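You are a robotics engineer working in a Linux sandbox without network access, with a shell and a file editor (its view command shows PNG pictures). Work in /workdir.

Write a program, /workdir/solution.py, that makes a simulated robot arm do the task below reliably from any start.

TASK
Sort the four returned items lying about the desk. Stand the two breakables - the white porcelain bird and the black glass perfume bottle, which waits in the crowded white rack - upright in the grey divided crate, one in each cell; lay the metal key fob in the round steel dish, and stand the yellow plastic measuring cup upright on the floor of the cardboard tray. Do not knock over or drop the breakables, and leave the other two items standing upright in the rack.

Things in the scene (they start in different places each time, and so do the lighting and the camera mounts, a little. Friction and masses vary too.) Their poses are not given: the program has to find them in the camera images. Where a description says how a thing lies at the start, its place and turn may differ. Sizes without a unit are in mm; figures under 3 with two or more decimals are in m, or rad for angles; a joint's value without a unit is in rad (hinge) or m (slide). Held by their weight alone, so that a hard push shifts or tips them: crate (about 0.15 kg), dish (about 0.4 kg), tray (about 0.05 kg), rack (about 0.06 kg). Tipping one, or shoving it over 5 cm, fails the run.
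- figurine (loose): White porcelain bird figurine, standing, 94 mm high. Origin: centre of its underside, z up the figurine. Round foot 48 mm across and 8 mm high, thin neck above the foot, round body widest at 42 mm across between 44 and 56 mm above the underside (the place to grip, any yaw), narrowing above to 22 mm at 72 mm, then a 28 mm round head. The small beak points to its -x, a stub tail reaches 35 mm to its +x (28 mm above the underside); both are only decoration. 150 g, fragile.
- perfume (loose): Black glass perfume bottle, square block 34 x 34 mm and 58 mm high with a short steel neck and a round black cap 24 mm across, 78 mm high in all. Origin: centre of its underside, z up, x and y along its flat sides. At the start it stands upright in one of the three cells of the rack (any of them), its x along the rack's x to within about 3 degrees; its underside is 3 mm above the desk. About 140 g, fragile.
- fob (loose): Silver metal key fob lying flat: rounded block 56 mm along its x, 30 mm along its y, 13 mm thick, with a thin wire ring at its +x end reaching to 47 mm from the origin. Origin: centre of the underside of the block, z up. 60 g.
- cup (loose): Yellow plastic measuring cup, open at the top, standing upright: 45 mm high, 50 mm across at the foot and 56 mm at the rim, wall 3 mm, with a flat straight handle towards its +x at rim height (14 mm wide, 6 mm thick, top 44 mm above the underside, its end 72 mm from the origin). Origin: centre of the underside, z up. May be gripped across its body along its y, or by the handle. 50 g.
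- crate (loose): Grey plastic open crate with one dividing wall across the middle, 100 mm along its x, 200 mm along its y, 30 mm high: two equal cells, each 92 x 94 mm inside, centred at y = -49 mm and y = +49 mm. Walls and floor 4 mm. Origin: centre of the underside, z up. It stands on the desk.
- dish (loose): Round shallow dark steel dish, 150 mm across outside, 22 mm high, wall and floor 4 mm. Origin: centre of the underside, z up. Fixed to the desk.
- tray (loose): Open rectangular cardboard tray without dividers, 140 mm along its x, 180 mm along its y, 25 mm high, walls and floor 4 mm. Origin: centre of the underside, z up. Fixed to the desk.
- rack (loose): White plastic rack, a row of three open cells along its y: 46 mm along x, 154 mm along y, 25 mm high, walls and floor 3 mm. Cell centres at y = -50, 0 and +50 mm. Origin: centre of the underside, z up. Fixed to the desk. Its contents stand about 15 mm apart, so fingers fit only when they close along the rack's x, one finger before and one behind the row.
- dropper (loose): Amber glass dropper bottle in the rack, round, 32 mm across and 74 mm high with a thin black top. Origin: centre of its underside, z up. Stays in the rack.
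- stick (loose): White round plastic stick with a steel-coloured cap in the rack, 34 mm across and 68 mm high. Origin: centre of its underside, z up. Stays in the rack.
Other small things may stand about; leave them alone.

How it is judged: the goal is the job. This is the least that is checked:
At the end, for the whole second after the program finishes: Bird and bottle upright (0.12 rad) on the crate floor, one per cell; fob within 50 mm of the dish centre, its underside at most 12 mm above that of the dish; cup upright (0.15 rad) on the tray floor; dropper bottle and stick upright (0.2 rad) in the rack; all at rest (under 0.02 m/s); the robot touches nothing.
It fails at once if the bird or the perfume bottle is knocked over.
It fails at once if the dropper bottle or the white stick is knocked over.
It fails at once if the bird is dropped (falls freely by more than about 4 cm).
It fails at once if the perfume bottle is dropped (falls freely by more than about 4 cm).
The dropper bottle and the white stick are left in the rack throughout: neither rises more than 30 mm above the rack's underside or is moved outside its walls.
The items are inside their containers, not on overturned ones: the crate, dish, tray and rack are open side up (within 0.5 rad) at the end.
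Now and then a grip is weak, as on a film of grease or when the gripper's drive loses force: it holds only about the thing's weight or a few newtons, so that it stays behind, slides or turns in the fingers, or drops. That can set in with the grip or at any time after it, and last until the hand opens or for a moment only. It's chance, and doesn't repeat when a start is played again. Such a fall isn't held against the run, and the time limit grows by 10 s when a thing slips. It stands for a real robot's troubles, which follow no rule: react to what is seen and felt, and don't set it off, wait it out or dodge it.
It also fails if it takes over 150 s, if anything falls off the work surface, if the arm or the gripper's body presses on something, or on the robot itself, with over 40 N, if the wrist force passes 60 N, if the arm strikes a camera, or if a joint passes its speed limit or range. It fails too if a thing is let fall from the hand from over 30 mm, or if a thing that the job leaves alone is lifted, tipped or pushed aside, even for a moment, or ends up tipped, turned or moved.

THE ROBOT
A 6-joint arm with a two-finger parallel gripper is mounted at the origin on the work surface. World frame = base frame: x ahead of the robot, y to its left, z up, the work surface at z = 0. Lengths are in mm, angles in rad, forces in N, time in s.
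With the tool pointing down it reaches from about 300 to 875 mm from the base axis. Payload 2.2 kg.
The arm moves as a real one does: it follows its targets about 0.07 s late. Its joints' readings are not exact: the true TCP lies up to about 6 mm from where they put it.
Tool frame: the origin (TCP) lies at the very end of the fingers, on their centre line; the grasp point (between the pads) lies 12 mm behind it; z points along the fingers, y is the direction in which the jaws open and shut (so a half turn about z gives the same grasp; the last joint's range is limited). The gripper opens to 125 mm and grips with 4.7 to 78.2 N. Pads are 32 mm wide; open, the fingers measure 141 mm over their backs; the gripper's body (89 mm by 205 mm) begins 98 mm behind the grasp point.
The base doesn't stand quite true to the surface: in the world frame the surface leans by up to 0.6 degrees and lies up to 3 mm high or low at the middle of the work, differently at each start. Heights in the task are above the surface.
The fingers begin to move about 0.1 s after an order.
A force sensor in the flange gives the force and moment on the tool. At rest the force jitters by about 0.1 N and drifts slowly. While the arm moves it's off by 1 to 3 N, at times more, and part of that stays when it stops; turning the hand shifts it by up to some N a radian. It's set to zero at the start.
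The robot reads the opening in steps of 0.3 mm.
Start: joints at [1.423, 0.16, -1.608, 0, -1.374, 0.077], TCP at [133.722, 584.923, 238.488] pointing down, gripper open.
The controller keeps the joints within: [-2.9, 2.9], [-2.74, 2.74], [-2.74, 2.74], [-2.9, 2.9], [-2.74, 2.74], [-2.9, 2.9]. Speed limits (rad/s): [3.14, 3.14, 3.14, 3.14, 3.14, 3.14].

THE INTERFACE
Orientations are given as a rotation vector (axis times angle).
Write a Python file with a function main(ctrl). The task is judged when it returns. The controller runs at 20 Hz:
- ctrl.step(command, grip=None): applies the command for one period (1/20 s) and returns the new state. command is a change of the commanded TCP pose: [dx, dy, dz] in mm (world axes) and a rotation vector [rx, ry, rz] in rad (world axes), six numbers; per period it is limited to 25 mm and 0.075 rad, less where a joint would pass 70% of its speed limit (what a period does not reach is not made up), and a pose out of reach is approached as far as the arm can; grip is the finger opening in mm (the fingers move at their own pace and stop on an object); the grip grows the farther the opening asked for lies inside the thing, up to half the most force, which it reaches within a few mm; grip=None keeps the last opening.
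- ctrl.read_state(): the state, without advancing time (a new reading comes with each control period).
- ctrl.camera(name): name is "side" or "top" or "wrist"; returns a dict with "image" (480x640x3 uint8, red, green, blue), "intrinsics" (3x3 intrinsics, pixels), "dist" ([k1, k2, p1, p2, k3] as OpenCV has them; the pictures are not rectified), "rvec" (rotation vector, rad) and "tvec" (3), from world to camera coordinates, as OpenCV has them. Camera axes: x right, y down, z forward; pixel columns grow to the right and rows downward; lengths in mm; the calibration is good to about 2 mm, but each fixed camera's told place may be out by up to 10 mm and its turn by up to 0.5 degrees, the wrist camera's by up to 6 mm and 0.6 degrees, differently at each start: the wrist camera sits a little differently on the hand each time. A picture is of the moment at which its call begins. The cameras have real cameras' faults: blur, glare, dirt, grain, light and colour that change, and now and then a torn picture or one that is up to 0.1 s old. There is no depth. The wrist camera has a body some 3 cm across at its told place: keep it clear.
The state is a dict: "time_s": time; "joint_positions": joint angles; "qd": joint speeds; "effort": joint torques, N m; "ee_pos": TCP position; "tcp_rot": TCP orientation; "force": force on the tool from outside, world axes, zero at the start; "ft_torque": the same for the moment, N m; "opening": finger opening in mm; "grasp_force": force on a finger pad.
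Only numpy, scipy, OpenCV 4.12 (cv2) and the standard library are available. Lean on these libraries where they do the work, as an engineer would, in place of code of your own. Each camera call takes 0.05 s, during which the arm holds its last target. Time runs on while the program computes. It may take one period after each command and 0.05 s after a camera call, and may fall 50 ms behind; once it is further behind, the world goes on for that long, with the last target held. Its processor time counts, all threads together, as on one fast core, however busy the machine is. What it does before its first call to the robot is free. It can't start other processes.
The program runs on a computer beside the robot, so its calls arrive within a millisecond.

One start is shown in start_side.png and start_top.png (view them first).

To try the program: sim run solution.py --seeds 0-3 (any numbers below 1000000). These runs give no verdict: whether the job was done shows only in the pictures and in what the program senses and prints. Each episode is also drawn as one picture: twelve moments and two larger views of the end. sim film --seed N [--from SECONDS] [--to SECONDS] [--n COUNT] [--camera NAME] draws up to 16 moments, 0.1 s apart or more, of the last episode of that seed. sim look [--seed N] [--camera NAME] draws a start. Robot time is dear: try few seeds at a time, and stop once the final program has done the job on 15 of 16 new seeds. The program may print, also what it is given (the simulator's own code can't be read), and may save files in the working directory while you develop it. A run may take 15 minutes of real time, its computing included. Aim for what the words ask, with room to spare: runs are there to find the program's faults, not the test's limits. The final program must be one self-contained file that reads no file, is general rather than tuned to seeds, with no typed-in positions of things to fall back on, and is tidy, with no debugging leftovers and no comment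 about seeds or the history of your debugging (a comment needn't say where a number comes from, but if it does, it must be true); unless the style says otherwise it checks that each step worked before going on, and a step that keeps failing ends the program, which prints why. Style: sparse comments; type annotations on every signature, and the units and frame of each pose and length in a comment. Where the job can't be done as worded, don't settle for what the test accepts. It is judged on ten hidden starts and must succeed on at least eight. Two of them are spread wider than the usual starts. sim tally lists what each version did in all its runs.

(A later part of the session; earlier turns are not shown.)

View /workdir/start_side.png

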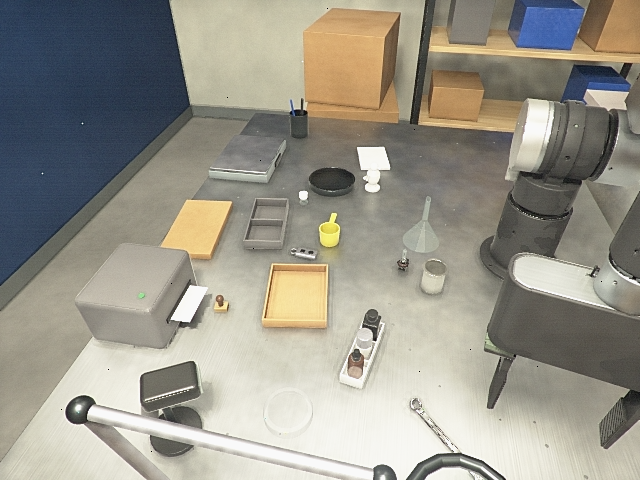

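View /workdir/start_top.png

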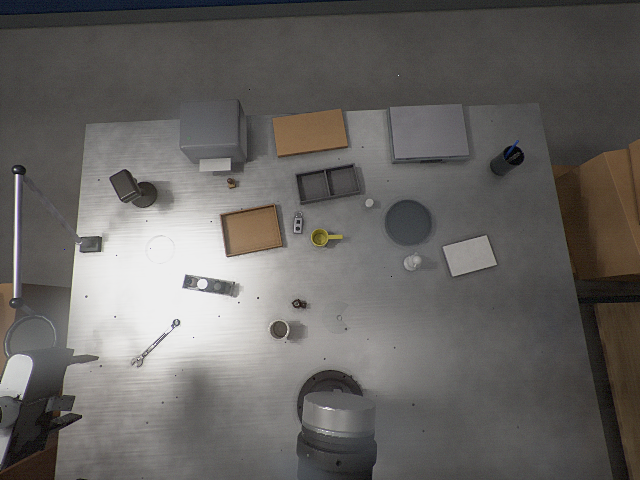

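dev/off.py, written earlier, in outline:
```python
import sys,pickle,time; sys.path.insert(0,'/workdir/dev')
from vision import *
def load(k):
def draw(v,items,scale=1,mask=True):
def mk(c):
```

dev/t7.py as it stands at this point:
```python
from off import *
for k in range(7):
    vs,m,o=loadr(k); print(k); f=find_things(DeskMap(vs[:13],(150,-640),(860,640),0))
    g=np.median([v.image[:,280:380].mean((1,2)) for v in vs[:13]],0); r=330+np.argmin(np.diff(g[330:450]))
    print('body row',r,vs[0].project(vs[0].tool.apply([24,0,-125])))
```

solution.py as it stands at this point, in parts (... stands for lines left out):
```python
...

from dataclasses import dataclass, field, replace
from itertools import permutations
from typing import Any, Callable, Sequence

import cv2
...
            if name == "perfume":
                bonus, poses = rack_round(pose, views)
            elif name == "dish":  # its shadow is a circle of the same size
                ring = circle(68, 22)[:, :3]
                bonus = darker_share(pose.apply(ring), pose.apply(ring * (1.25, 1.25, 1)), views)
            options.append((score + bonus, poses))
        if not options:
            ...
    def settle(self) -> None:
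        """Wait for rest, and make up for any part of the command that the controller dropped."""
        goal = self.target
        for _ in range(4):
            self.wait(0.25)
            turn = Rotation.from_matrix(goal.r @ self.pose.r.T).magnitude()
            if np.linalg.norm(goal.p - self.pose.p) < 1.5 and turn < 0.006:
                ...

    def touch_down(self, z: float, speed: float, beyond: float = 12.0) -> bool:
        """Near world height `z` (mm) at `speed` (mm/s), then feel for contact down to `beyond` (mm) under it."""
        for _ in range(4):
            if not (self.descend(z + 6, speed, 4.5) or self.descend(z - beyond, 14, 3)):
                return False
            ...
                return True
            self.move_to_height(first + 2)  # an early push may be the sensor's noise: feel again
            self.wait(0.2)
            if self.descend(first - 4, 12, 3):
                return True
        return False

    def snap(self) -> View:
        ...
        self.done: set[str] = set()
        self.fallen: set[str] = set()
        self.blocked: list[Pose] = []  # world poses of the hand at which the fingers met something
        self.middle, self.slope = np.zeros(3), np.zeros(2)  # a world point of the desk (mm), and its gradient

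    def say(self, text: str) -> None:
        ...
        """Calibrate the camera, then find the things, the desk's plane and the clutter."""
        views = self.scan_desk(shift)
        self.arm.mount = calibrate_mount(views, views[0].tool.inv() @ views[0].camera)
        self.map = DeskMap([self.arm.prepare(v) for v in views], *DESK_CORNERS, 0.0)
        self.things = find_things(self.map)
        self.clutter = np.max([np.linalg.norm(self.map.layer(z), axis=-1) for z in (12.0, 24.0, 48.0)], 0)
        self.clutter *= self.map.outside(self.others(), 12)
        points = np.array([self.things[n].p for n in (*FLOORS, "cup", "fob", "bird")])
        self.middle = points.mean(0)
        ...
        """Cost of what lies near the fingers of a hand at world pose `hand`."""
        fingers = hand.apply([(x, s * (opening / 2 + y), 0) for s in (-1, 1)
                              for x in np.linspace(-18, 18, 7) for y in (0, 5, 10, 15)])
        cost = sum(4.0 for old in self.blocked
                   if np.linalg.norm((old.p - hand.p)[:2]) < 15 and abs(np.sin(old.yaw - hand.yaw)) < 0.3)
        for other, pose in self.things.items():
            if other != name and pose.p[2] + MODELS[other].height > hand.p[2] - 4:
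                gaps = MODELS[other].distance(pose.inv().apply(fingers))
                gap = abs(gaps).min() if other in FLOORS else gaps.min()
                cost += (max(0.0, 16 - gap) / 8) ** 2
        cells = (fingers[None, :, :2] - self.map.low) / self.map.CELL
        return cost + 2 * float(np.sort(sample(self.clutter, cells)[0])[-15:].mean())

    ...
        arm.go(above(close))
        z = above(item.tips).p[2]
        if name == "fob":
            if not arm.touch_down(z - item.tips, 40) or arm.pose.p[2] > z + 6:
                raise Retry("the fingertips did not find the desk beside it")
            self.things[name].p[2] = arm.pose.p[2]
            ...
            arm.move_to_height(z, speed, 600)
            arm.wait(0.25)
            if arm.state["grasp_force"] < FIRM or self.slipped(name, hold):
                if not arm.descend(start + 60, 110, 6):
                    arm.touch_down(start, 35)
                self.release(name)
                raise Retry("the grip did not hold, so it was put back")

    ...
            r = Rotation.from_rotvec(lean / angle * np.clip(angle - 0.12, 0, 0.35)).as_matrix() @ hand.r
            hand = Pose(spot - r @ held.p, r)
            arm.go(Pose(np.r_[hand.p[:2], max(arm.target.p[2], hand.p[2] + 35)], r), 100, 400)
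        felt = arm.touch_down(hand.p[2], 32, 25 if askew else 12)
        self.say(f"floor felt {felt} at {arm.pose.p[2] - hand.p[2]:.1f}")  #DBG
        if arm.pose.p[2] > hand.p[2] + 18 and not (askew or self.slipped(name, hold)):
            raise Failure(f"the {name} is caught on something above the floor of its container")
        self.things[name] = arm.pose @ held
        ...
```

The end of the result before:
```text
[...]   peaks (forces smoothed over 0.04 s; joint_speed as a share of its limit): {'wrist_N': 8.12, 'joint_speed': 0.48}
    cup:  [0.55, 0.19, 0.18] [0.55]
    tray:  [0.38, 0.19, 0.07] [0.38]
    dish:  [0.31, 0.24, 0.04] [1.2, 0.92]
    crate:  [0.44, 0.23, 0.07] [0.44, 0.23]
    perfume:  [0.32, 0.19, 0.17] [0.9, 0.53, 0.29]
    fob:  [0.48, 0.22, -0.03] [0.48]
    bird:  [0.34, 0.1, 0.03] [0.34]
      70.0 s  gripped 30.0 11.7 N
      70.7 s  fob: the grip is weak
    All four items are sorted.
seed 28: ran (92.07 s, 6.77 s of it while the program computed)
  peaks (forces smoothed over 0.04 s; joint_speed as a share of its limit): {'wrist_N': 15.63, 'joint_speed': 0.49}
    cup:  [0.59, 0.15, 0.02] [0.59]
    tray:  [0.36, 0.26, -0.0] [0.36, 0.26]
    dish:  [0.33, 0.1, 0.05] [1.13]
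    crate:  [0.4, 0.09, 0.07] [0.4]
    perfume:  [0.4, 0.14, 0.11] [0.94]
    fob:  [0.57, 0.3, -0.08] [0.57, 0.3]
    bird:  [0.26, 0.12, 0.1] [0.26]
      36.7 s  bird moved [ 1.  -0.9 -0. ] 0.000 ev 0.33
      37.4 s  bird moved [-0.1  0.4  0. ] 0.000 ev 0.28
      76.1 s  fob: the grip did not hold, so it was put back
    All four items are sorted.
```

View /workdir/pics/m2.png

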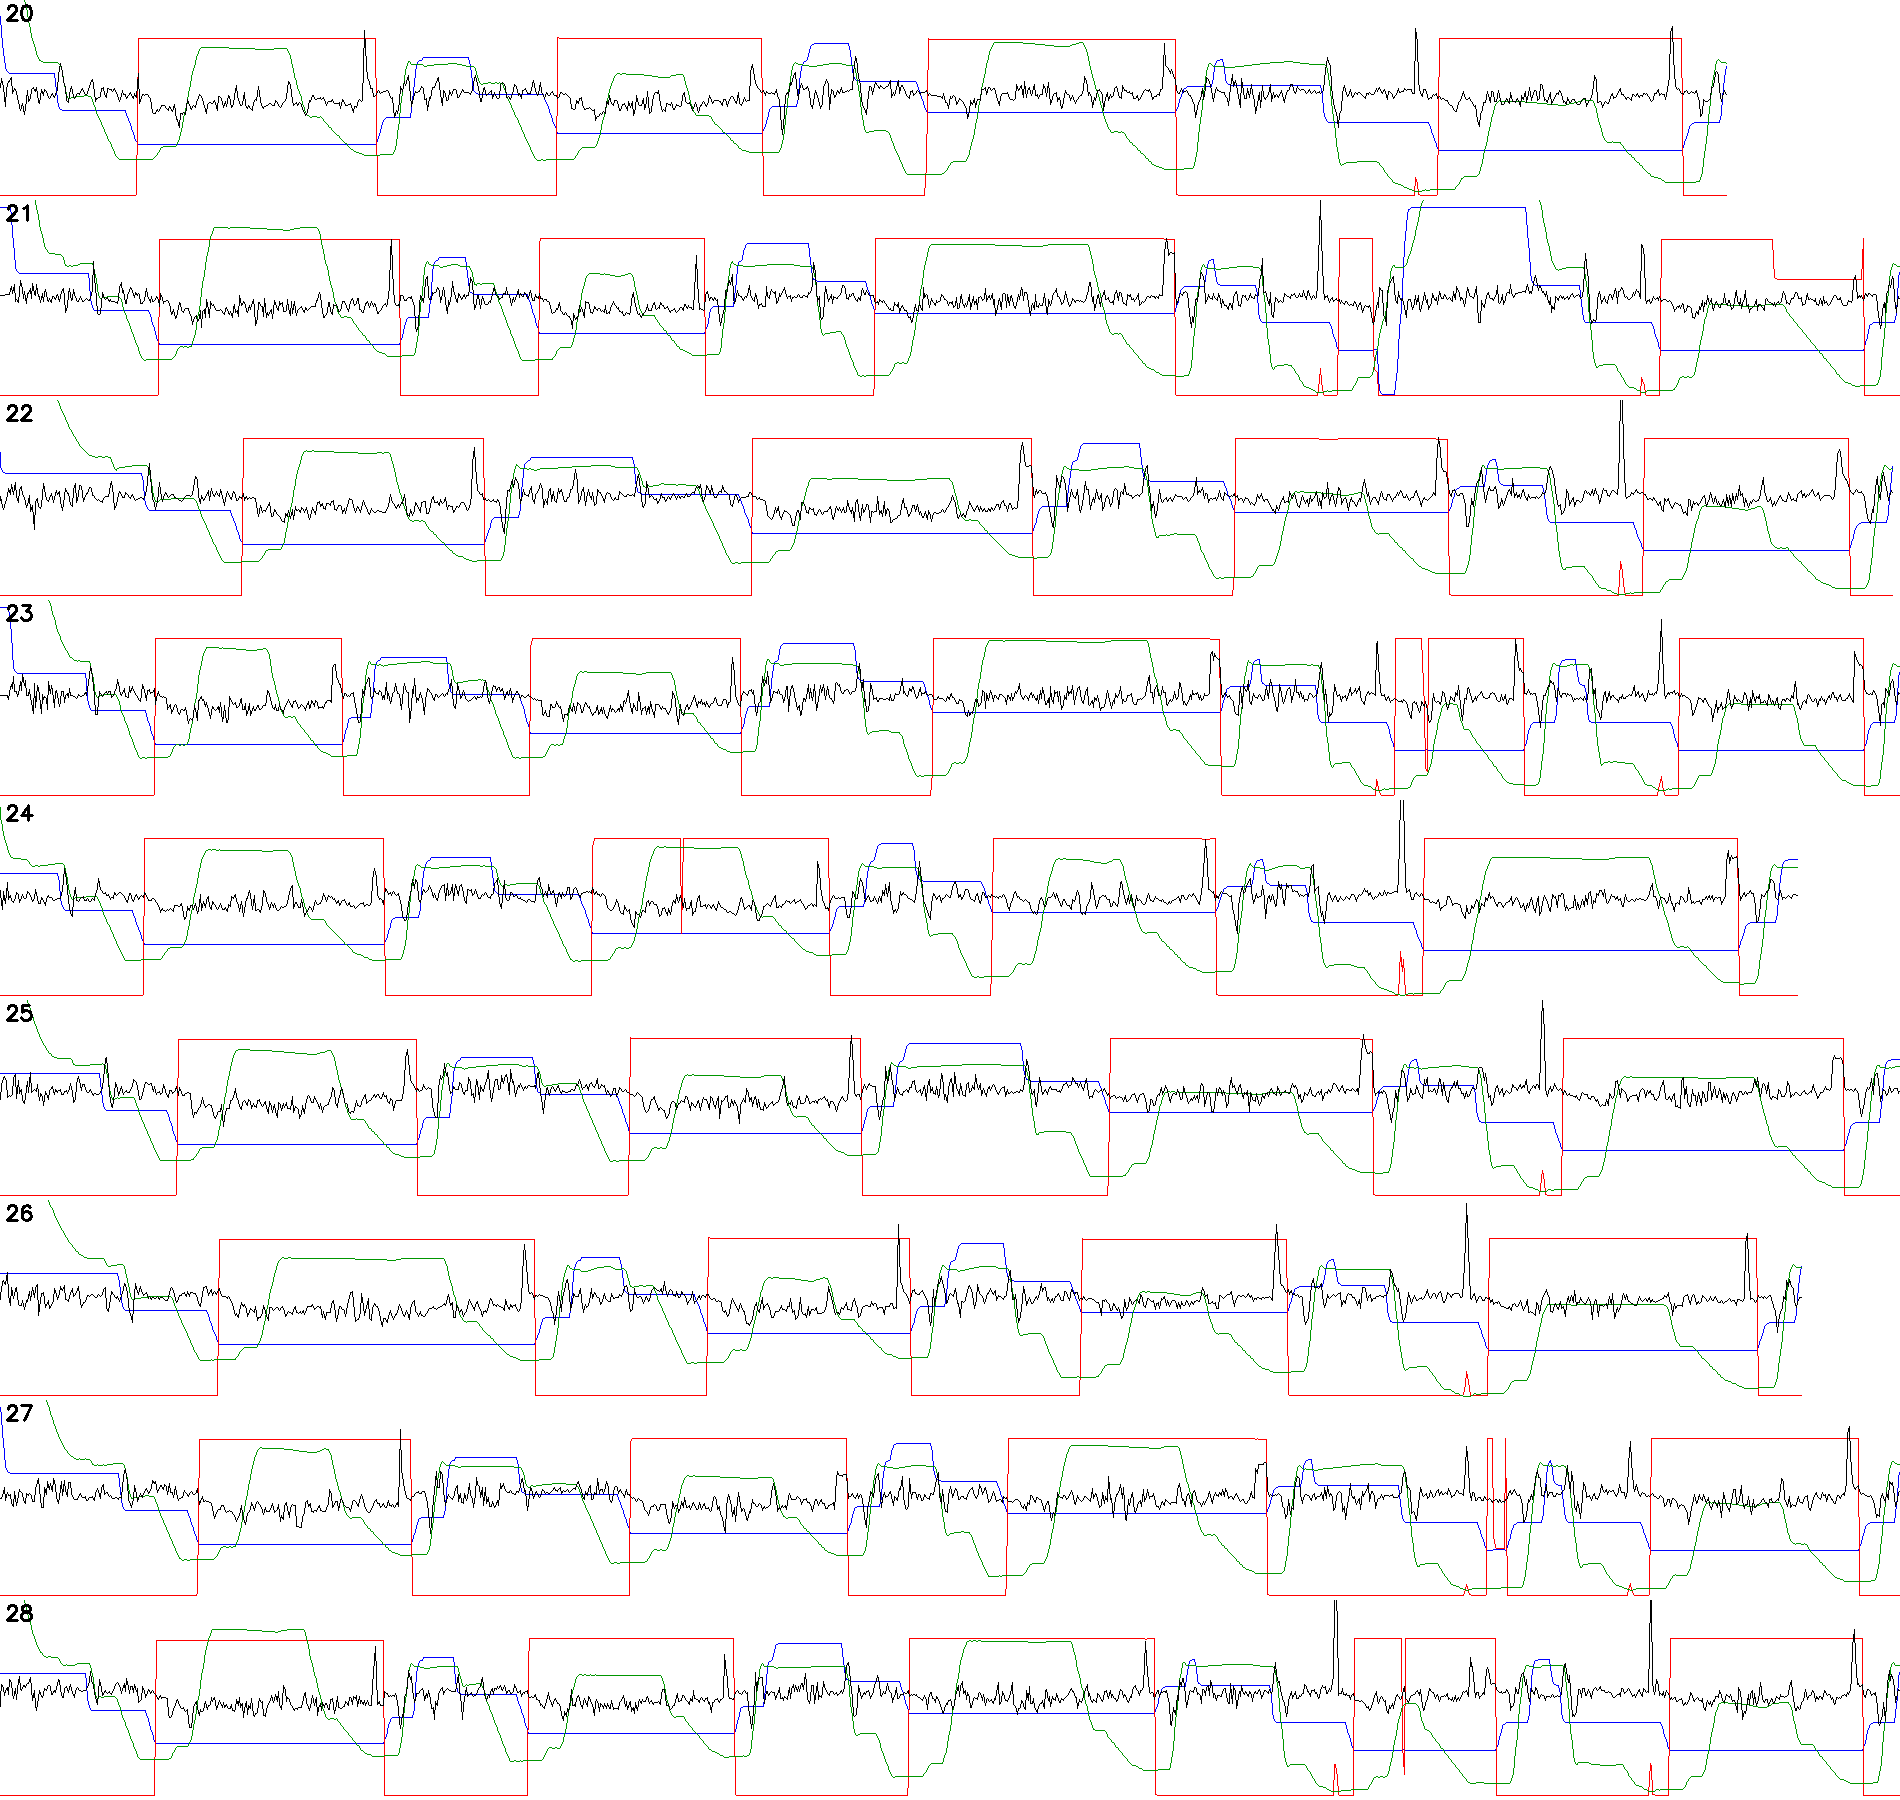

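```bash
cd /workdir/dev; python3 - <<'E'
s=open('vision.py').read()
s=s.replace("ring = circle(68, 22)","ring = circle(70, 22)").replace("(1.25, 1.25, 1)","(1.14, 1.14, 1)")
s=s.replace("Any, Callable, Sequence","Any, Sequence")
open('vision.py','w').write(s)
t=open('task.py').read()
def rep(a,b):
    global t
    assert a in t,a
    t=t.replace(a,b)
rep('''                if not arm.descend(start + 60, 110, 6):
                    arm.touch_down(start, 35)
''','''                arm.descend(start + 50, 110, 6)
                arm.touch_down(start, 32)
''')
rep('''        for _ in range(4):
            if not (self.descend(z + 6, speed''','''        for _ in range(8):
            if not (self.descend(z + 7, speed''')
rep('''            if self.descend(first - 4, 12, 3):
                return True
        return False''','''            if self.descend(first - 4, 12, 3):
                return True
        raise Failure("the force sensor keeps reporting contacts that are not there")''')
rep("arm.touch_down(z - item.tips, 40)","arm.touch_down(z - item.tips, 32)")
rep('''        cost = sum(4.0 for old in self.blocked
                   if np.linalg.norm((old.p - hand.p)[:2]) < 15 and abs(np.sin(old.yaw - hand.yaw)) < 0.3)
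''','''        cost = 3.0 * any(np.linalg.norm((old.p - hand.p)[:2]) < 15 and abs(np.sin(old.yaw - hand.yaw)) < 0.3
                         for old in self.blocked)
''')
rep('''        self.middle, self.slope = np.zeros(3), np.zeros(2)''','''        self.clutter = np.zeros((1, 1), np.float32)  # edge strength of unknown things, in DeskMap cells
        self.middle, self.slope = np.zeros(3), np.zeros(2)''')
rep('''        self.map = DeskMap([self.arm.prepare(v) for v in views], *DESK_CORNERS, 0.0)
        self.things = find_things(self.map)
        self.clutter = np.max([np.linalg.norm(self.map.layer(z), axis=-1) for z in (12.0, 24.0, 48.0)], 0)
        self.clutter *= self.map.outside(''','''        desk_map = DeskMap([self.arm.prepare(v) for v in views], *DESK_CORNERS, 0.0)
        self.things = find_things(desk_map)
        self.clutter = np.max([np.linalg.norm(desk_map.layer(z), axis=-1) for z in (12.0, 24.0, 48.0)], 0)
        self.clutter *= desk_map.outside(''')
rep("- self.map.low) / self.map.CELL","- DESK_CORNERS[0]) / DeskMap.CELL")
rep('''        felt = arm.touch_down(hand.p[2], 32, 25 if askew else 12)
        self.say(f"floor felt {felt} at {arm.pose.p[2] - hand.p[2]:.1f}")  #DBG
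''','''        # A weak grip may let the item slide up unfelt, so the descent ends below the floor's expected height.
        arm.touch_down(hand.p[2], 32, 25 if askew else 12)
''')
open('task.py','w').write(t)
E
cat > t7.py <<'E'
from off import *
for k in sys.argv[1:]:
    vs,m,o=loadr(k); f=find_things(DeskMap(vs[:13],(150,-640),(860,640),0))
E
export OMP_NUM_THREADS=1; (python3 t7.py 0 24 & python3 t7.py 27 10 & python3 t7.py 11 28 & python3 t7.py 21 23; wait) | grep dish; cat vision.py task.py | grep -v '#DBG' > ../solution.py; cat -n ../solution.py; awk 'length>120' ../solution.py
```

```text
dish: at [501.2, -200.4, 2.4], evidence [0.32, 0.18, 0.05] [1.14, 0.66]
dish: at [577.5, -330.6, 5.1], evidence [0.33, 0.1, 0.05] [0.99]
dish: at [550.0, 406.1, 6.6], evidence [0.31, 0.24, 0.04] [1.12, 0.74]
dish: at [541.1, 362.9, 6.4], evidence [0.35, 0.2, 0.05] [1.19, 0.79]
dish: at [663.5, 6.5, 4.3], evidence [0.32, 0.14, 0.07] [0.98]
dish: at [513.1, 346.7, 5.5], evidence [0.4, 0.21, 0.05] [1.25, 0.75]
dish: at [583.0, 380.8, 2.9], evidence [0.27, 0.22, 0.03] [0.94, 0.84]
dish: at [498.8, 408.0, 3.2], evidence [0.35, 0.27, 0.03] [1.04, 0.85]
     1	"""Sort four returned items into their containers, guided by the wrist camera and force sensor.
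     2	
     3	Lengths are in mm, angles in rad, forces in N, times in s. "World" is the robot's base frame, "tool"
     4	the TCP frame, and a model's own frame has its origin at the centre of its underside, z up.
     5	"""
     6	from __future__ import annotations
     7	
     8	from dataclasses import dataclass, field, replace
     9	from itertools import permutations
    10	from typing import Any, Sequence
    11	
    12	import cv2
    13	import numpy as np
    14	from scipy.spatial.transform import Rotation
    15	
    16	Array = np.ndarray
    17	UP = np.array([0.0, 0.0, 1.0])
    18	REACH = (320.0, 850.0)  # mm from the base axis within which things are sought
    19	MIN_EVIDENCE = 0.13
    20	
    21	
    22	class Failure(Exception):
    23	    """The job cannot go on."""
    24	
    25	
    26	class Retry(Failure):
    27	    """A step did not work; the hand is empty and it may be tried again."""
    28	
    29	
    30	class Lost(Retry):
    31	    """The item is not where it was thought to be."""
    32	
    33	
    34	# ---------------------------------------------------------------- geometry
    35	
    36	@dataclass
    37	class Pose:
    38	    """Rigid transform from a child frame to its parent: position p (mm) and rotation matrix r."""
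    39	    p: Array
    40	    r: Array
    41	
    42	    @staticmethod
    43	    def flat(x: float, y: float, z: float, yaw: float = 0.0) -> Pose:
    44	        return Pose(np.array([x, y, z], float), Rotation.from_rotvec(UP * yaw).as_matrix())
    45	
    46	    def __matmul__(self, other: Pose) -> Pose:
    47	        return Pose(self.p + self.r @ other.p, self.r @ other.r)
    48	
    49	    def inv(self) -> Pose:
    50	        return Pose(-self.r.T @ self.p, self.r.T)
    51	
    52	    def apply(self, points: Any) -> Array:
    53	        return np.asarray(points, float) @ self.r.T + self.p
    54	
    55	    @property
    56	    def yaw(self) -> float:
    57	        return float(np.arctan2(self.r[1, 0], self.r[0, 0]))
    58	
    59	    @property
    60	    def tilt(self) -> float:
    61	        return float(np.arccos(np.clip(self.r[2, 2], -1, 1)))
    62	
    63	
    64	def wrap(angle: float) -> float:
    65	    return (angle + np.pi) % (2 * np.pi) - np.pi
    66	
    67	
    68	# ---------------------------------------------------------------- edge models (mm, model frame)
    69	# A curve is an N x 6 array of points and unit tangents.
    70	
    71	def line(a: Sequence[float], b: Sequence[float], step: float = 3.0) -> Array:
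    72	    start, span = np.array(a, float), np.subtract(b, a)
    73	    n = max(2, round(float(np.linalg.norm(span)) / step))
    74	    points = start + np.outer((np.arange(n) + 0.5) / n, span)
    75	    return np.hstack([points, np.tile(span / np.linalg.norm(span), (n, 1))])
    76	
    77	
    78	def rect(hx: float, hy: float, z: float, x: float = 0.0, step: float = 3.0) -> Array:
    79	    corners = [(x - hx, -hy, z), (x + hx, -hy, z), (x + hx, hy, z), (x - hx, hy, z)]
    80	    return np.vstack([line(corners[i - 1], corners[i], step) for i in range(4)])
    81	
    82	
    83	def circle(radius: float, z: float, x: float = 0.0, step: float = 2.5) -> Array:
    84	    a = np.linspace(0, 2 * np.pi, round(2 * np.pi * radius / step), endpoint=False)
    85	    c, s = np.cos(a), np.sin(a)
    86	    return np.column_stack([x + radius * c, radius * s, z + 0 * a, -s, c, 0 * a])
    87	
    88	
    89	@dataclass
    90	class Model:
    91	    """Edges of a thing, and the solids that hide those turned away from a camera (mm, model frame)."""
    92	    curves: list[Array]
    93	    half: tuple[float, float]  # half size of the footprint
    94	    height: float
    95	    period: float = 0.0  # turn about z after which it looks the same; 0 if round
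    96	    boxes: list[tuple[float, float, float]] = field(default_factory=list)  # half x, half y, top
    97	    drums: list[tuple[float, float, float]] = field(default_factory=list)  # radius, bottom, top
    98	    balls: list[tuple[float, float]] = field(default_factory=list)  # radius, centre height
    99	
   100	    def contains(self, points: Array) -> Array:
   101	        x, y, z = np.moveaxis(points, -1, 0)
   102	        inside = np.zeros(x.shape, bool)
   103	        for hx, hy, top in self.boxes:
   104	            inside |= (abs(x) < hx) & (abs(y) < hy) & (z > 0) & (z < top)
   105	        for radius, bottom, top in self.drums:
   106	            inside |= (x * x + y * y < radius ** 2) & (z > bottom) & (z < top)
   107	        for radius, centre in self.balls:
   108	            inside |= x * x + y * y + (z - centre) ** 2 < (radius - 0.7) ** 2
   109	        return inside
   110	
   111	    def distance(self, points: Array) -> Array:
   112	        """Signed level distance of points from the footprint (mm, model frame)."""
   113	        if not self.boxes:
   114	            return np.hypot(points[..., 0], points[..., 1]) - self.half[0]
   115	        return (abs(points[..., :2]) - self.half).max(-1)
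   116	
   117	    def edges(self, eye: Array) -> Array:
   118	        """The edges and outlines visible from `eye` (mm, model frame)."""
   119	        curves = list(self.curves)
   120	        for radius, centre in self.balls:
   121	            facing = Rotation.align_vectors(eye - UP * centre, UP)[0]
   122	            ring = circle(radius, 0, step=2.0)
   123	            curves.append(np.hstack([facing.apply(ring[:, :3]) + UP * centre, facing.apply(ring[:, 3:])]))
   124	        side = np.array([-eye[1], eye[0], 0]) / (np.hypot(*eye[:2]) + 1e-9)
   125	        slant = np.hypot(*eye[:2]) / np.linalg.norm(eye)
   126	        for radius, bottom, top in self.drums:
   127	            if slant * (top - bottom) > 8:
   128	                curves += [line(s * side + UP * bottom, s * side + UP * top, 3 / slant)
   129	                           for s in (-radius - 0.1, radius + 0.1)]
   130	        edges = np.vstack(curves)
   131	        return edges[~self.contains(rays_to(eye, edges[:, :3])).any(1)]
   132	
   133	
   134	def rays_to(eye: Array, points: Array) -> Array:
   135	    """Samples along the sight line from each point towards `eye` (mm, any one frame)."""
   136	    way = eye - points
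   137	    way /= np.linalg.norm(way, axis=1, keepdims=True)
   138	    return points[:, None] + way[:, None] * np.arange(1.5, 80, 4)[:, None]
   139	
   140	
   141	def open_box(hx: float, hy: float, height: float, wall: float, dividers: Sequence[float] = ()) -> Model:
   142	    curves = [rect(hx, hy, height), rect(hx - wall, hy - wall, height), rect(hx, hy, 0.5, step=6)]
   143	    curves += [line((wall - hx, y + s, height), (hx - wall, y + s, height))
   144	               for y in dividers for s in (-wall / 2, wall / 2)]
   145	    return Model(curves, (hx, hy), height, np.pi, boxes=[(hx, hy, height)])
   146	
   147	
   148	MODELS = {
   149	    "tray": open_box(70, 90, 25, 4),
   150	    "dish": Model([circle(74, 22), circle(70.5, 22), circle(74, 0.5, step=6)], (75, 75), 22, drums=[(74, 0, 22)]),
   151	    "crate": open_box(50, 100, 30, 4, [0]),
   152	    "rack": open_box(23, 77, 25, 3, [-25, 25]),
   153	    "cup": Model([circle(28, 45), circle(25, 45), circle(25, 0.5, step=4), line((29, -7, 44), (72, -7, 44), 2),
   154	                  line((29, 7, 44), (72, 7, 44), 2), line((72, -7, 44), (72, 7, 44), 2)],
   155	                 (28, 28), 45, 2 * np.pi, drums=[(24.9, 0, 22), (27, 22, 45)]),
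   156	    "fob": Model([rect(28, 15, 7), rect(25, 12, 13), circle(6.5, 13.5, -11, 1.5), rect(5.5, 5.5, 13.5, 10, 1.5),
   157	                  circle(10, 7, 37)], (28, 15), 13, 2 * np.pi, boxes=[(26, 13, 13)]),
   158	    "bird": Model([circle(24, 7, step=2)], (24, 24), 94, balls=[(21, 50), (14, 80)]),
   159	    "perfume": Model([rect(17, 17, 57, step=2), circle(12, 78, step=2)], (17, 17), 78, np.pi / 2,
   160	                     boxes=[(17, 17, 57)], drums=[(12, 64, 78)]),
   161	    "stick": Model([circle(16, 68, step=2)], (17, 17), 68, drums=[(16, 0, 68)]),
   162	    "dropper": Model([circle(16, 46, step=2), circle(6.5, 73, step=2)], (16, 16), 74,
   163	                     drums=[(16, 0, 46), (6.5, 46, 73)]),
   164	}
   165	# In the hand the bottle's lower edges show too.
   166	HELD_MODELS = MODELS | {"perfume": replace(MODELS["perfume"], curves=[
   167	    *MODELS["perfume"].curves, rect(17, 17, 1, step=1.5)])}
   168	
   169	
   170	def pad_model(opening: float) -> Model:
   171	    """Outline of the finger pads (mm, tool frame)."""
   172	    curves = []
   173	    for s in (-1, 1):
   174	        y = s * opening / 2
   175	        curves += [line((-16, y, -1.5), (15, y, -1.5), 1), line((-16, y, -1.5), (-16, y, -40), 1.5),
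   176	                   line((15.5, y, -1), (15.5, y + 5 * s, -1), 0.5)]
   177	    return Model(curves, (16, opening / 2), 0)
   178	
   179	
   180	# ---------------------------------------------------------------- pictures
   181	
   182	def edge_field(image: Array) -> Array:
   183	    """Edge direction per pixel as (cos, sin) of twice the gradient's angle; its length saturates at 1."""
   184	    tone = np.sqrt(cv2.GaussianBlur(image.astype(np.float32), (0, 0), 0.8) + 4)
   185	    gx, gy = (cv2.Sobel(tone, cv2.CV_32F, dx, 1 - dx) for dx in (1, 0))
   186	    total = np.ones((1, 3), np.float32)
   187	    a, b = cv2.transform(gx * gx - gy * gy, total), cv2.transform(2 * gx * gy, total)
   188	    power = cv2.magnitude(a, b)
   189	    grain = max(2.5 * float(np.median(power[:400:4, ::4])), 0.4)
   190	    scale = 1 / (0.1 * power + 0.9 * cv2.GaussianBlur(power, (0, 0), 1.5) + grain)
   191	    return cv2.merge([a * scale, b * scale])
   192	
   193	
   194	def ridges(edges: Array, blur: float = 0.0) -> Array:
   195	    """Keep thin edges, drop soft shadows and the grain of the desk."""
   196	    near = cv2.GaussianBlur(edges, (0, 0), blur) if blur else edges
   197	    return near - cv2.blur(edges, (41, 41))
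   198	
   199	
   200	@dataclass
   201	class View:
   202	    """A wrist picture with the camera's pose in the world."""
   203	    image: Array
   204	    k: Array
   205	    camera: Pose
   206	    tool: Pose
   207	    opening: float
   208	    edges: Array
   209	    free: Array = field(default_factory=lambda: np.ones((480, 640), np.float32))  # 0 where the hand hides the scene
   210	
   211	    def project(self, points: Array) -> Array:
   212	        """World points (mm) to pixels."""
   213	        q = (points - self.camera.p) @ self.camera.r
   214	        return q[..., :2] / np.maximum(q[..., 2:], 1) * np.diag(self.k)[:2] + self.k[:2, 2]
   215	
   216	    def mask_hand(self) -> None:
   217	        free = np.zeros((480, 640), np.float32)
   218	        free[3:-3, 3:-3] = 1
   219	        body = self.project(self.tool.apply([(24, y, -125) for y in (-70, 70)]))
   220	        free[int(body[:, 1].min()) - 6:] = 0
   221	        for s in (-1, 1):
   222	            corners = [(x, s * (self.opening / 2 + y), z) for x in (-17.5, 17.5)
   223	                       for y, z in ((-1, 1.5), (7, 1.5), (-1, -110), (22, -110))]
   224	            pixels = self.project(self.tool.apply(corners)).astype(np.int32)
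   225	            cv2.fillConvexPoly(free, cv2.convexHull(pixels), 0)
   226	        self.free = free
   227	
   228	    def brightness(self, points: Array) -> Array:
   229	        """Log brightness at world points (mm); NaN where the hand hides them."""
   230	        pixels = self.project(points)[None]
   231	        return np.where(sample(self.free, pixels)[0] > 0.99, np.log(sample(self.image, pixels)[0].mean(1) + 5), np.nan)
   232	
   233	
   234	def sample(picture: Array, pixels: Array) -> Array:
   235	    return cv2.remap(picture, pixels.astype(np.float32), None, cv2.INTER_LINEAR)
   236	
   237	
   238	# ---------------------------------------------------------------- fitting
   239	
   240	Placed = tuple[Model, Pose]  # a model and its world pose
   241	
   242	
   243	def edge_terms(model: Model, pose: Pose, view: View, others: Sequence[Placed]) -> tuple[Array, Array, Array]:
   244	    """Pixels of the visible edges, their derivatives by a world shift and turn, and the expected field."""
   245	    edges = model.edges(pose.inv().apply(view.camera.p))
   246	    points, tangents = pose.apply(edges[:, :3]), edges[:, 3:] @ pose.r.T
   247	    keep = sample(view.free, view.project(points)[None])[0] > 0.99
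   248	    for other, where in others:
   249	        keep &= ~other.contains(where.inv().apply(rays_to(view.camera.p, points))).any(1)
   250	    points, tangents = points[keep], tangents[keep]
   251	    pixels = view.project(points)
   252	    along = view.project(points + tangents) - pixels
   253	    twice = 2 * np.arctan2(along[:, 1], along[:, 0])
   254	    arm = points - pose.p - pose.r[:, 2] * model.height / 2
   255	    moves = [*np.eye(3), *(np.cross(axis, arm) for axis in np.eye(3))]
   256	    slope = np.stack([(view.project(points + 0.01 * m) - pixels) / 0.01 for m in moves])
   257	    return pixels, slope, -np.column_stack([np.cos(twice), np.sin(twice)])
   258	
   259	
   260	def fit(model: Model, pose: Pose, views: Sequence[View], spread: Sequence[float],
   261	        others: Sequence[Placed] = (), rounds: int = 2) -> tuple[Pose, float]:
   262	    """Refine a world pose by a cross-entropy search; returns it with its mean edge support.
   263	
   264	    `spread` is the doubt about the pose along (mm) and about (rad) the world axes.
   265	    """
   266	    rng = np.random.default_rng(0)
   267	    doubt, offset = np.array(spread, float), np.zeros(6)
   268	    score = 0.0
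   269	    for round_ in range(rounds):
   270	        terms = [(v, *edge_terms(model, pose, v, others)) for v in views]
   271	        terms = [t for t in terms if len(t[1]) > 12]
   272	        if not terms:
   273	            return pose, 0.0
   274	        count = sum(len(t[1]) for t in terms)
   275	        mean, cov = np.zeros(6), np.eye(6) * (1.0 if round_ == 0 else 0.15)
   276	        for step in range(6):
   277	            trials = mean + rng.standard_normal((300 if step + round_ == 0 else 90, 6)) @ np.linalg.cholesky(cov).T
   278	            trials[0] = mean
   279	            support = np.zeros(len(trials))
   280	            for view, pixels, slope, expected in terms:
< truncated lines 289-693 >
... rest = [(MODELS[n], pose) for n, pose in self.things.items() if n != name and n not in FLOORS]
   686	            score, pose = desk_map.matches(MODELS[name], desk_map.in_reach() & desk_map.outside(rest, 8))[0]
   687	            if score > ITEMS[name].sure:
   688	                self.things[name] = pose
   689	                for container in FLOORS:
   690	                    if MODELS[container].distance(self.things[container].inv().apply(pose.p)) < 100:
   691	                        self.locate(container, desk_map.views, 4)
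   692	                return
   693	        raise Failure(f"the {name} is nowhere to be seen the right way up")
   694	
   695	    def locate(self, name: str, views: Sequence[View], doubt: float) -> bool:
   696	        """Refine a thing's place, known to about `doubt` (mm); False if the pictures do not show it there."""
   697	        model, start = MODELS[name], self.things[name]
   698	        start = Pose.flat(*start.p[:2], self.desk(start.p) if name in FLOORS else self.floor(start.p), start.yaw)
   699	        near = [(m, pose) for m, pose in self.others(name) if m.height > 40 and np.linalg.norm(pose.p - start.p) < 90]
   700	        pose, support = fit(model, start, views, (doubt, doubt, 0, 0, 0, 0.02 if model.period else 0), near)
   701	        seen = (support + evidence(model, pose, views, near)) / 2 > (0.22 if name == "bird" else 0.3)
   702	        self.things[name] = pose if seen else start
   703	        return seen
   704	
   705	    def look_in_hand(self) -> View:
   706	        """A wrist picture whose camera pose is in the tool frame."""
   707	        return replace(self.arm.look(), camera=self.arm.mount)
   708	
   709	    def slipped(self, name: str, hold: Hold) -> bool:
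   710	        """Whether the item has moved in the fingers; a second picture must agree."""
   711	        edges = HELD_MODELS[name].edges(hold.pose.inv().apply(self.arm.mount.p))
   712	        outline = hold.view.project(hold.pose.apply(edges[:, :3]))
   713	        return abs(self.arm.opening - hold.opening) > 2.5 or all(
   714	            has_moved(hold.view, self.look_in_hand(), outline) for _ in range(2))
   715	
   716	    def pose_in_hand(self, name: str, held: Pose) -> Pose:
   717	        """Tool-frame pose of an item that may have slid down from `held`, or swung about the closing axis."""
   718	        view, options = self.look_in_hand(), []
   719	        pivot = held.p + held.r[:, 2] * (ITEMS[name].tips + 15)
   720	        for slide in (0, 12, 24, 36):
   721	            for angle in np.linspace(-0.75, 0.75, 7):
   722	                swing = Rotation.from_rotvec((0, angle, 0)).as_matrix()
   723	                start = Pose(pivot + swing @ (held.p - pivot) + UP * slide, swing @ held.r)
   724	                pose, support = fit(HELD_MODELS[name], start, [view], (2, 0.5, 5, 0, 0.08, 0), rounds=1)
   725	                options.append((support - 0.15 * abs(angle), pose))
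   726	        merit, pose = max(options, key=lambda option: option[0])
   727	        return pose if merit > 0.4 else held
   728	
   729	    # ------------------------------------------------------------ planning
   730	
   731	    def desk(self, p: Array) -> float:
   732	        """World height (mm) of the desk under `p`."""
   733	        return float(self.middle[2] + self.slope @ (p - self.middle)[:2])
   734	
   735	    def inside(self, container: str, p: Array) -> bool:
   736	        return bool(MODELS[container].distance(self.things[container].inv().apply(p)) < -10)
   737	
   738	    def floor(self, p: Array) -> float:
   739	        """World height (mm) of the desk or container floor under `p`."""
   740	        return self.desk(p) + sum(thickness for name, thickness in FLOORS.items() if self.inside(name, p))
   741	
   742	    def others(self, name: str = "") -> list[Placed]:
   743	        return [(MODELS[n], pose) for n, pose in self.things.items() if n != name]
   744	
   745	    def crowding(self, name: str, hand: Pose, opening: float) -> float:
   746	        """Cost of what lies near the fingers of a hand at world pose `hand`."""
   747	        fingers = hand.apply([(x, s * (opening / 2 + y), 0) for s in (-1, 1)
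   748	                              for x in np.linspace(-18, 18, 7) for y in (0, 5, 10, 15)])
   749	        cost = 3.0 * any(np.linalg.norm((old.p - hand.p)[:2]) < 15 and abs(np.sin(old.yaw - hand.yaw)) < 0.3
   750	                         for old in self.blocked)
   751	        for other, pose in self.things.items():
   752	            if other != name and pose.p[2] + MODELS[other].height > hand.p[2] - 4:
   753	                gaps = MODELS[other].distance(pose.inv().apply(fingers))
   754	                gap = abs(gaps).min() if other in FLOORS else gaps.min()
   755	                cost += (max(0.0, 16 - gap) / 8) ** 2
   756	        cells = (fingers[None, :, :2] - DESK_CORNERS[0]) / DeskMap.CELL
   757	        return cost + 2 * float(np.sort(sample(self.clutter, cells)[0])[-15:].mean())
   758	
   759	    def grip_turn(self, name: str) -> float:
   760	        """The hand's yaw from the item's x that leaves the fingers the most room."""
   761	        pose, item = self.things[name], ITEMS[name]
   762	        options = []
   763	        for turn in item.turns:
   764	            twist = abs(wrap(pose.yaw + turn - bearing(pose.p)))
   765	            if twist < WRIST_RANGE:
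   766	                hand = hand_pose(np.r_[pose.p[:2], self.floor(pose.p) + item.tips], pose.yaw + turn)
   767	                skew = abs(np.sin(turn)) if name == "cup" else 0.0
   768	                options.append((self.crowding(name, hand, item.width + item.slack) + 0.15 * twist + 0.5 * skew, turn))
   769	        return min(options)[1]
   770	
   771	    def spots(self, name: str) -> list[Array]:
   772	        """Free world places (mm) for an item in its container, the best first."""
   773	        box = self.things[ITEMS[name].container]
   774	        if ITEMS[name].container != "crate":
   775	            return [box.p.copy()]
   776	        partner = "bird" if name == "perfume" else "perfume"
   777	        cells = sorted((box.apply((0, y, 0)) for y in (-CELL_Y, CELL_Y)),
   778	                       key=lambda cell: -np.linalg.norm(cell - self.things[partner].p))
   779	        return cells[:1] if partner in self.done else cells
   780	
   781	    def in_place(self, name: str) -> bool:
   782	        limit = {"crate": 38, "tray": 60, "dish": 35}[ITEMS[name].container]  # mm from the spot
   783	        p = self.things[name].p
   784	        return self.inside(ITEMS[name].container, p) and any(
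   785	            np.linalg.norm((p - spot)[:2]) < limit for spot in self.spots(name))
   786	
   787	    def carry_height(self, name: str, goal: Pose) -> float:
   788	        """World height (mm) for the item's underside that clears whatever stands on the way to `goal`."""
   789	        route = np.array([pose.p for pose in self.arm.path(goal, 300, 900)])
   790	        tallest = 50.0  # allows for the small things lying about
   791	        for model, pose in self.others(name):
   792	            if model.distance(pose.inv().apply(route)).min() < (85 if name == "cup" else 55):
   793	                tallest = max(tallest, model.height + 4)
   794	        return self.desk(goal.p) + tallest + 35
   795	
   796	    # ------------------------------------------------------------ handling
   797	
   798	    def approach(self, name: str) -> None:
   799	        """Bring the open fingers round the item, correcting its pose by two close looks."""
   800	        arm, item = self.arm, ITEMS[name]
   801	        turn, opening = self.grip_turn(name), item.width + item.slack
   802	
   803	        def above(height: float) -> Pose:
   804	            """World pose of the hand `height` (mm) over the item's underside."""
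   805	            pose = self.things[name]
   806	            return hand_pose(np.r_[pose.p[:2], self.floor(pose.p) + height], pose.yaw + turn)
   807	
   808	        arm.go(above(HOVER), grip=opening + 25)
   809	        seen = self.locate(name, [arm.look()], 3)
   810	        arm.wait(0.15, grip=opening)
   811	        close = MODELS[name].height + 14
   812	        if seen:
   813	            arm.go(above(close))
   814	        if not (self.locate(name, [arm.look()], 1.2 if seen else 3) or seen):
   815	            raise Lost("it is not where it was expected")
   816	        arm.go(above(close))
   817	        z = above(item.tips).p[2]
   818	        if name == "fob":
   819	            if not arm.touch_down(z - item.tips, 32) or arm.pose.p[2] > z + 6:
   820	                raise Retry("the fingertips did not find the desk beside it")
   821	            self.things[name].p[2] = arm.pose.p[2]
   822	            arm.move_to_height(arm.pose.p[2] + item.tips)
   823	        elif arm.descend(z, 70, 6):
   824	            self.blocked.append(arm.pose)
   825	            raise Retry("the fingers met something on the way down")
   826	        arm.wait(0.15)
   827	
   828	    def grasp(self, name: str) -> Hold:
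   829	        arm, item = self.arm, ITEMS[name]
   830	        for width in np.arange(item.width + item.slack - 4, item.width - 8, -3):
   831	            arm.step(grip=width)
   832	        arm.wait(0.35, grip=0)
   833	        if abs(arm.opening - item.width) > 5:
   834	            width = arm.opening
   835	            self.release(name)
   836	            raise Lost(f"the fingers closed to {width:.0f} mm")
   837	        if arm.state["grasp_force"] < FIRM:
   838	            self.release(name)
   839	            raise Retry("the grip is weak")
   840	        arm.holding = True
   841	        return Hold(arm.pose.inv() @ self.things[name], arm.opening, self.look_in_hand())
   842	
   843	    def lift(self, name: str, hold: Hold, height: float) -> None:
   844	        """Raise the item's underside to world `height` (mm) in two stages; put it back if it slips."""
   845	        arm = self.arm
   846	        start = arm.target.p[2]
   847	        for z, speed in ((start + 12, 50), (height + hold.pose.p[2], 180)):
   848	            arm.move_to_height(z, speed, 600)
   849	            arm.wait(0.25)
   850	            if arm.state["grasp_force"] < FIRM or self.slipped(name, hold):
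   851	                arm.descend(start + 50, 110, 6)
   852	                arm.touch_down(start, 32)
   853	                self.release(name)
   854	                raise Retry("the grip did not hold, so it was put back")
   855	
   856	    def set_down(self, name: str, hold: Hold, hand: Pose) -> None:
   857	        """Lower the item onto its container's floor; `hand` is the world pose at which it should touch."""
   858	        arm, held = self.arm, hold.pose
   859	        askew = name in self.fallen or self.slipped(name, hold)
   860	        if not askew:
   861	            arm.descend(hand.p[2] + 40, 110, 6)
   862	            arm.wait(0.2)
   863	            askew = self.slipped(name, hold)
   864	        if askew:
   865	            self.say(f"{name}: it may have shifted in the fingers")
   866	            spot = (hand @ held).p
   867	            held = self.pose_in_hand(name, held)
   868	            lean = Rotation.align_vectors(UP, (hand @ held).r[:, 2])[0].as_rotvec()
   869	            angle = np.linalg.norm(lean) + 1e-9
   870	            r = Rotation.from_rotvec(lean / angle * np.clip(angle - 0.12, 0, 0.35)).as_matrix() @ hand.r
   871	            hand = Pose(spot - r @ held.p, r)
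   872	            arm.go(Pose(np.r_[hand.p[:2], max(arm.target.p[2], hand.p[2] + 35)], r), 100, 400)
   873	        # A weak grip may let the item slide up unfelt, so the descent ends below the floor's expected height.
   874	        arm.touch_down(hand.p[2], 32, 25 if askew else 12)
   875	        if arm.pose.p[2] > hand.p[2] + 18 and not (askew or self.slipped(name, hold)):
   876	            raise Failure(f"the {name} is caught on something above the floor of its container")
   877	        self.things[name] = arm.pose @ held
   878	        self.release(name)
   879	
   880	    def release(self, name: str) -> None:
   881	        self.arm.holding = False
   882	        self.arm.move_to_height(self.arm.target.p[2] + 0.5)
   883	        self.arm.wait(0.1)
   884	        for width in np.linspace(self.arm.opening - 1, ITEMS[name].width + 18, 6):
   885	            self.arm.step(grip=width)
   886	        self.arm.wait(0.3)
   887	
   888	    def withdraw(self) -> None:
   889	        arm = self.arm
   890	        z = max(arm.target.p[2], self.desk(arm.target.p) + HOVER)
   891	        arm.move_to_height(z)
   892	        arm.go(hand_pose(arm.target.p, arm.target.yaw), grip=90)
   893	
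   894	    def transfer(self, name: str) -> None:
   895	        arm, box = self.arm, self.things[ITEMS[name].container]
   896	        self.approach(name)
   897	        hold = self.grasp(name)
   898	        spot = self.spots(name)[0]
   899	        spot[2] = self.floor(spot)
   900	        square = box.yaw + np.pi / 2 * round(wrap(bearing(spot) - box.yaw) / (np.pi / 2))
   901	        hand = hand_pose(spot, bearing(spot) if name == "fob" else square)
   902	        hand.p = spot - hand.r @ hold.pose.p
   903	        try:
   904	            self.lift(name, hold, self.carry_height(name, hand))
   905	            arm.go(Pose(np.r_[hand.p[:2], arm.target.p[2]], hand.r), 280, 700)
   906	            self.set_down(name, hold, hand)
   907	        except Lost:
   908	            self.fallen.add(name)
   909	            self.things[name] = arm.pose @ hold.pose
   910	            raise
   911	        self.withdraw()
   912	        if not self.locate(name, [arm.look()], 4):
   913	            raise Lost("it is not to be seen where it was put")
   914	
   915	    def sort(self, name: str) -> None:
   916	        for _ in range(ATTEMPTS):
   917	            try:
   918	                self.transfer(name)
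   919	            except Retry as trouble:
   920	                self.say(f"{name}: {trouble}")
   921	                self.withdraw()
   922	                if isinstance(trouble, Lost):
   923	                    self.search(name)
   924	            if self.in_place(name):
   925	                self.done.add(name)
   926	                self.say(f"the {name} is in the {ITEMS[name].container}")
   927	                return
   928	        raise Failure(f"the {name} is not in the {ITEMS[name].container} after {ATTEMPTS} attempts")
   929	
   930	    def run(self) -> None:
   931	        try:
   932	            self.survey(0)
   933	        except Retry as trouble:
   934	            self.say(f"{trouble}; looking again")
   935	            self.survey(30)
   936	        for name in ITEMS:
   937	            self.sort(name)
   938	
   939	
   940	def main(ctrl: Any) -> None:
   941	    try:
   942	        Job(ctrl).run()
   943	        print("All four items are sorted.")
   944	    except Failure as failure:
   945	        print(f"Stopped: {failure}")
```

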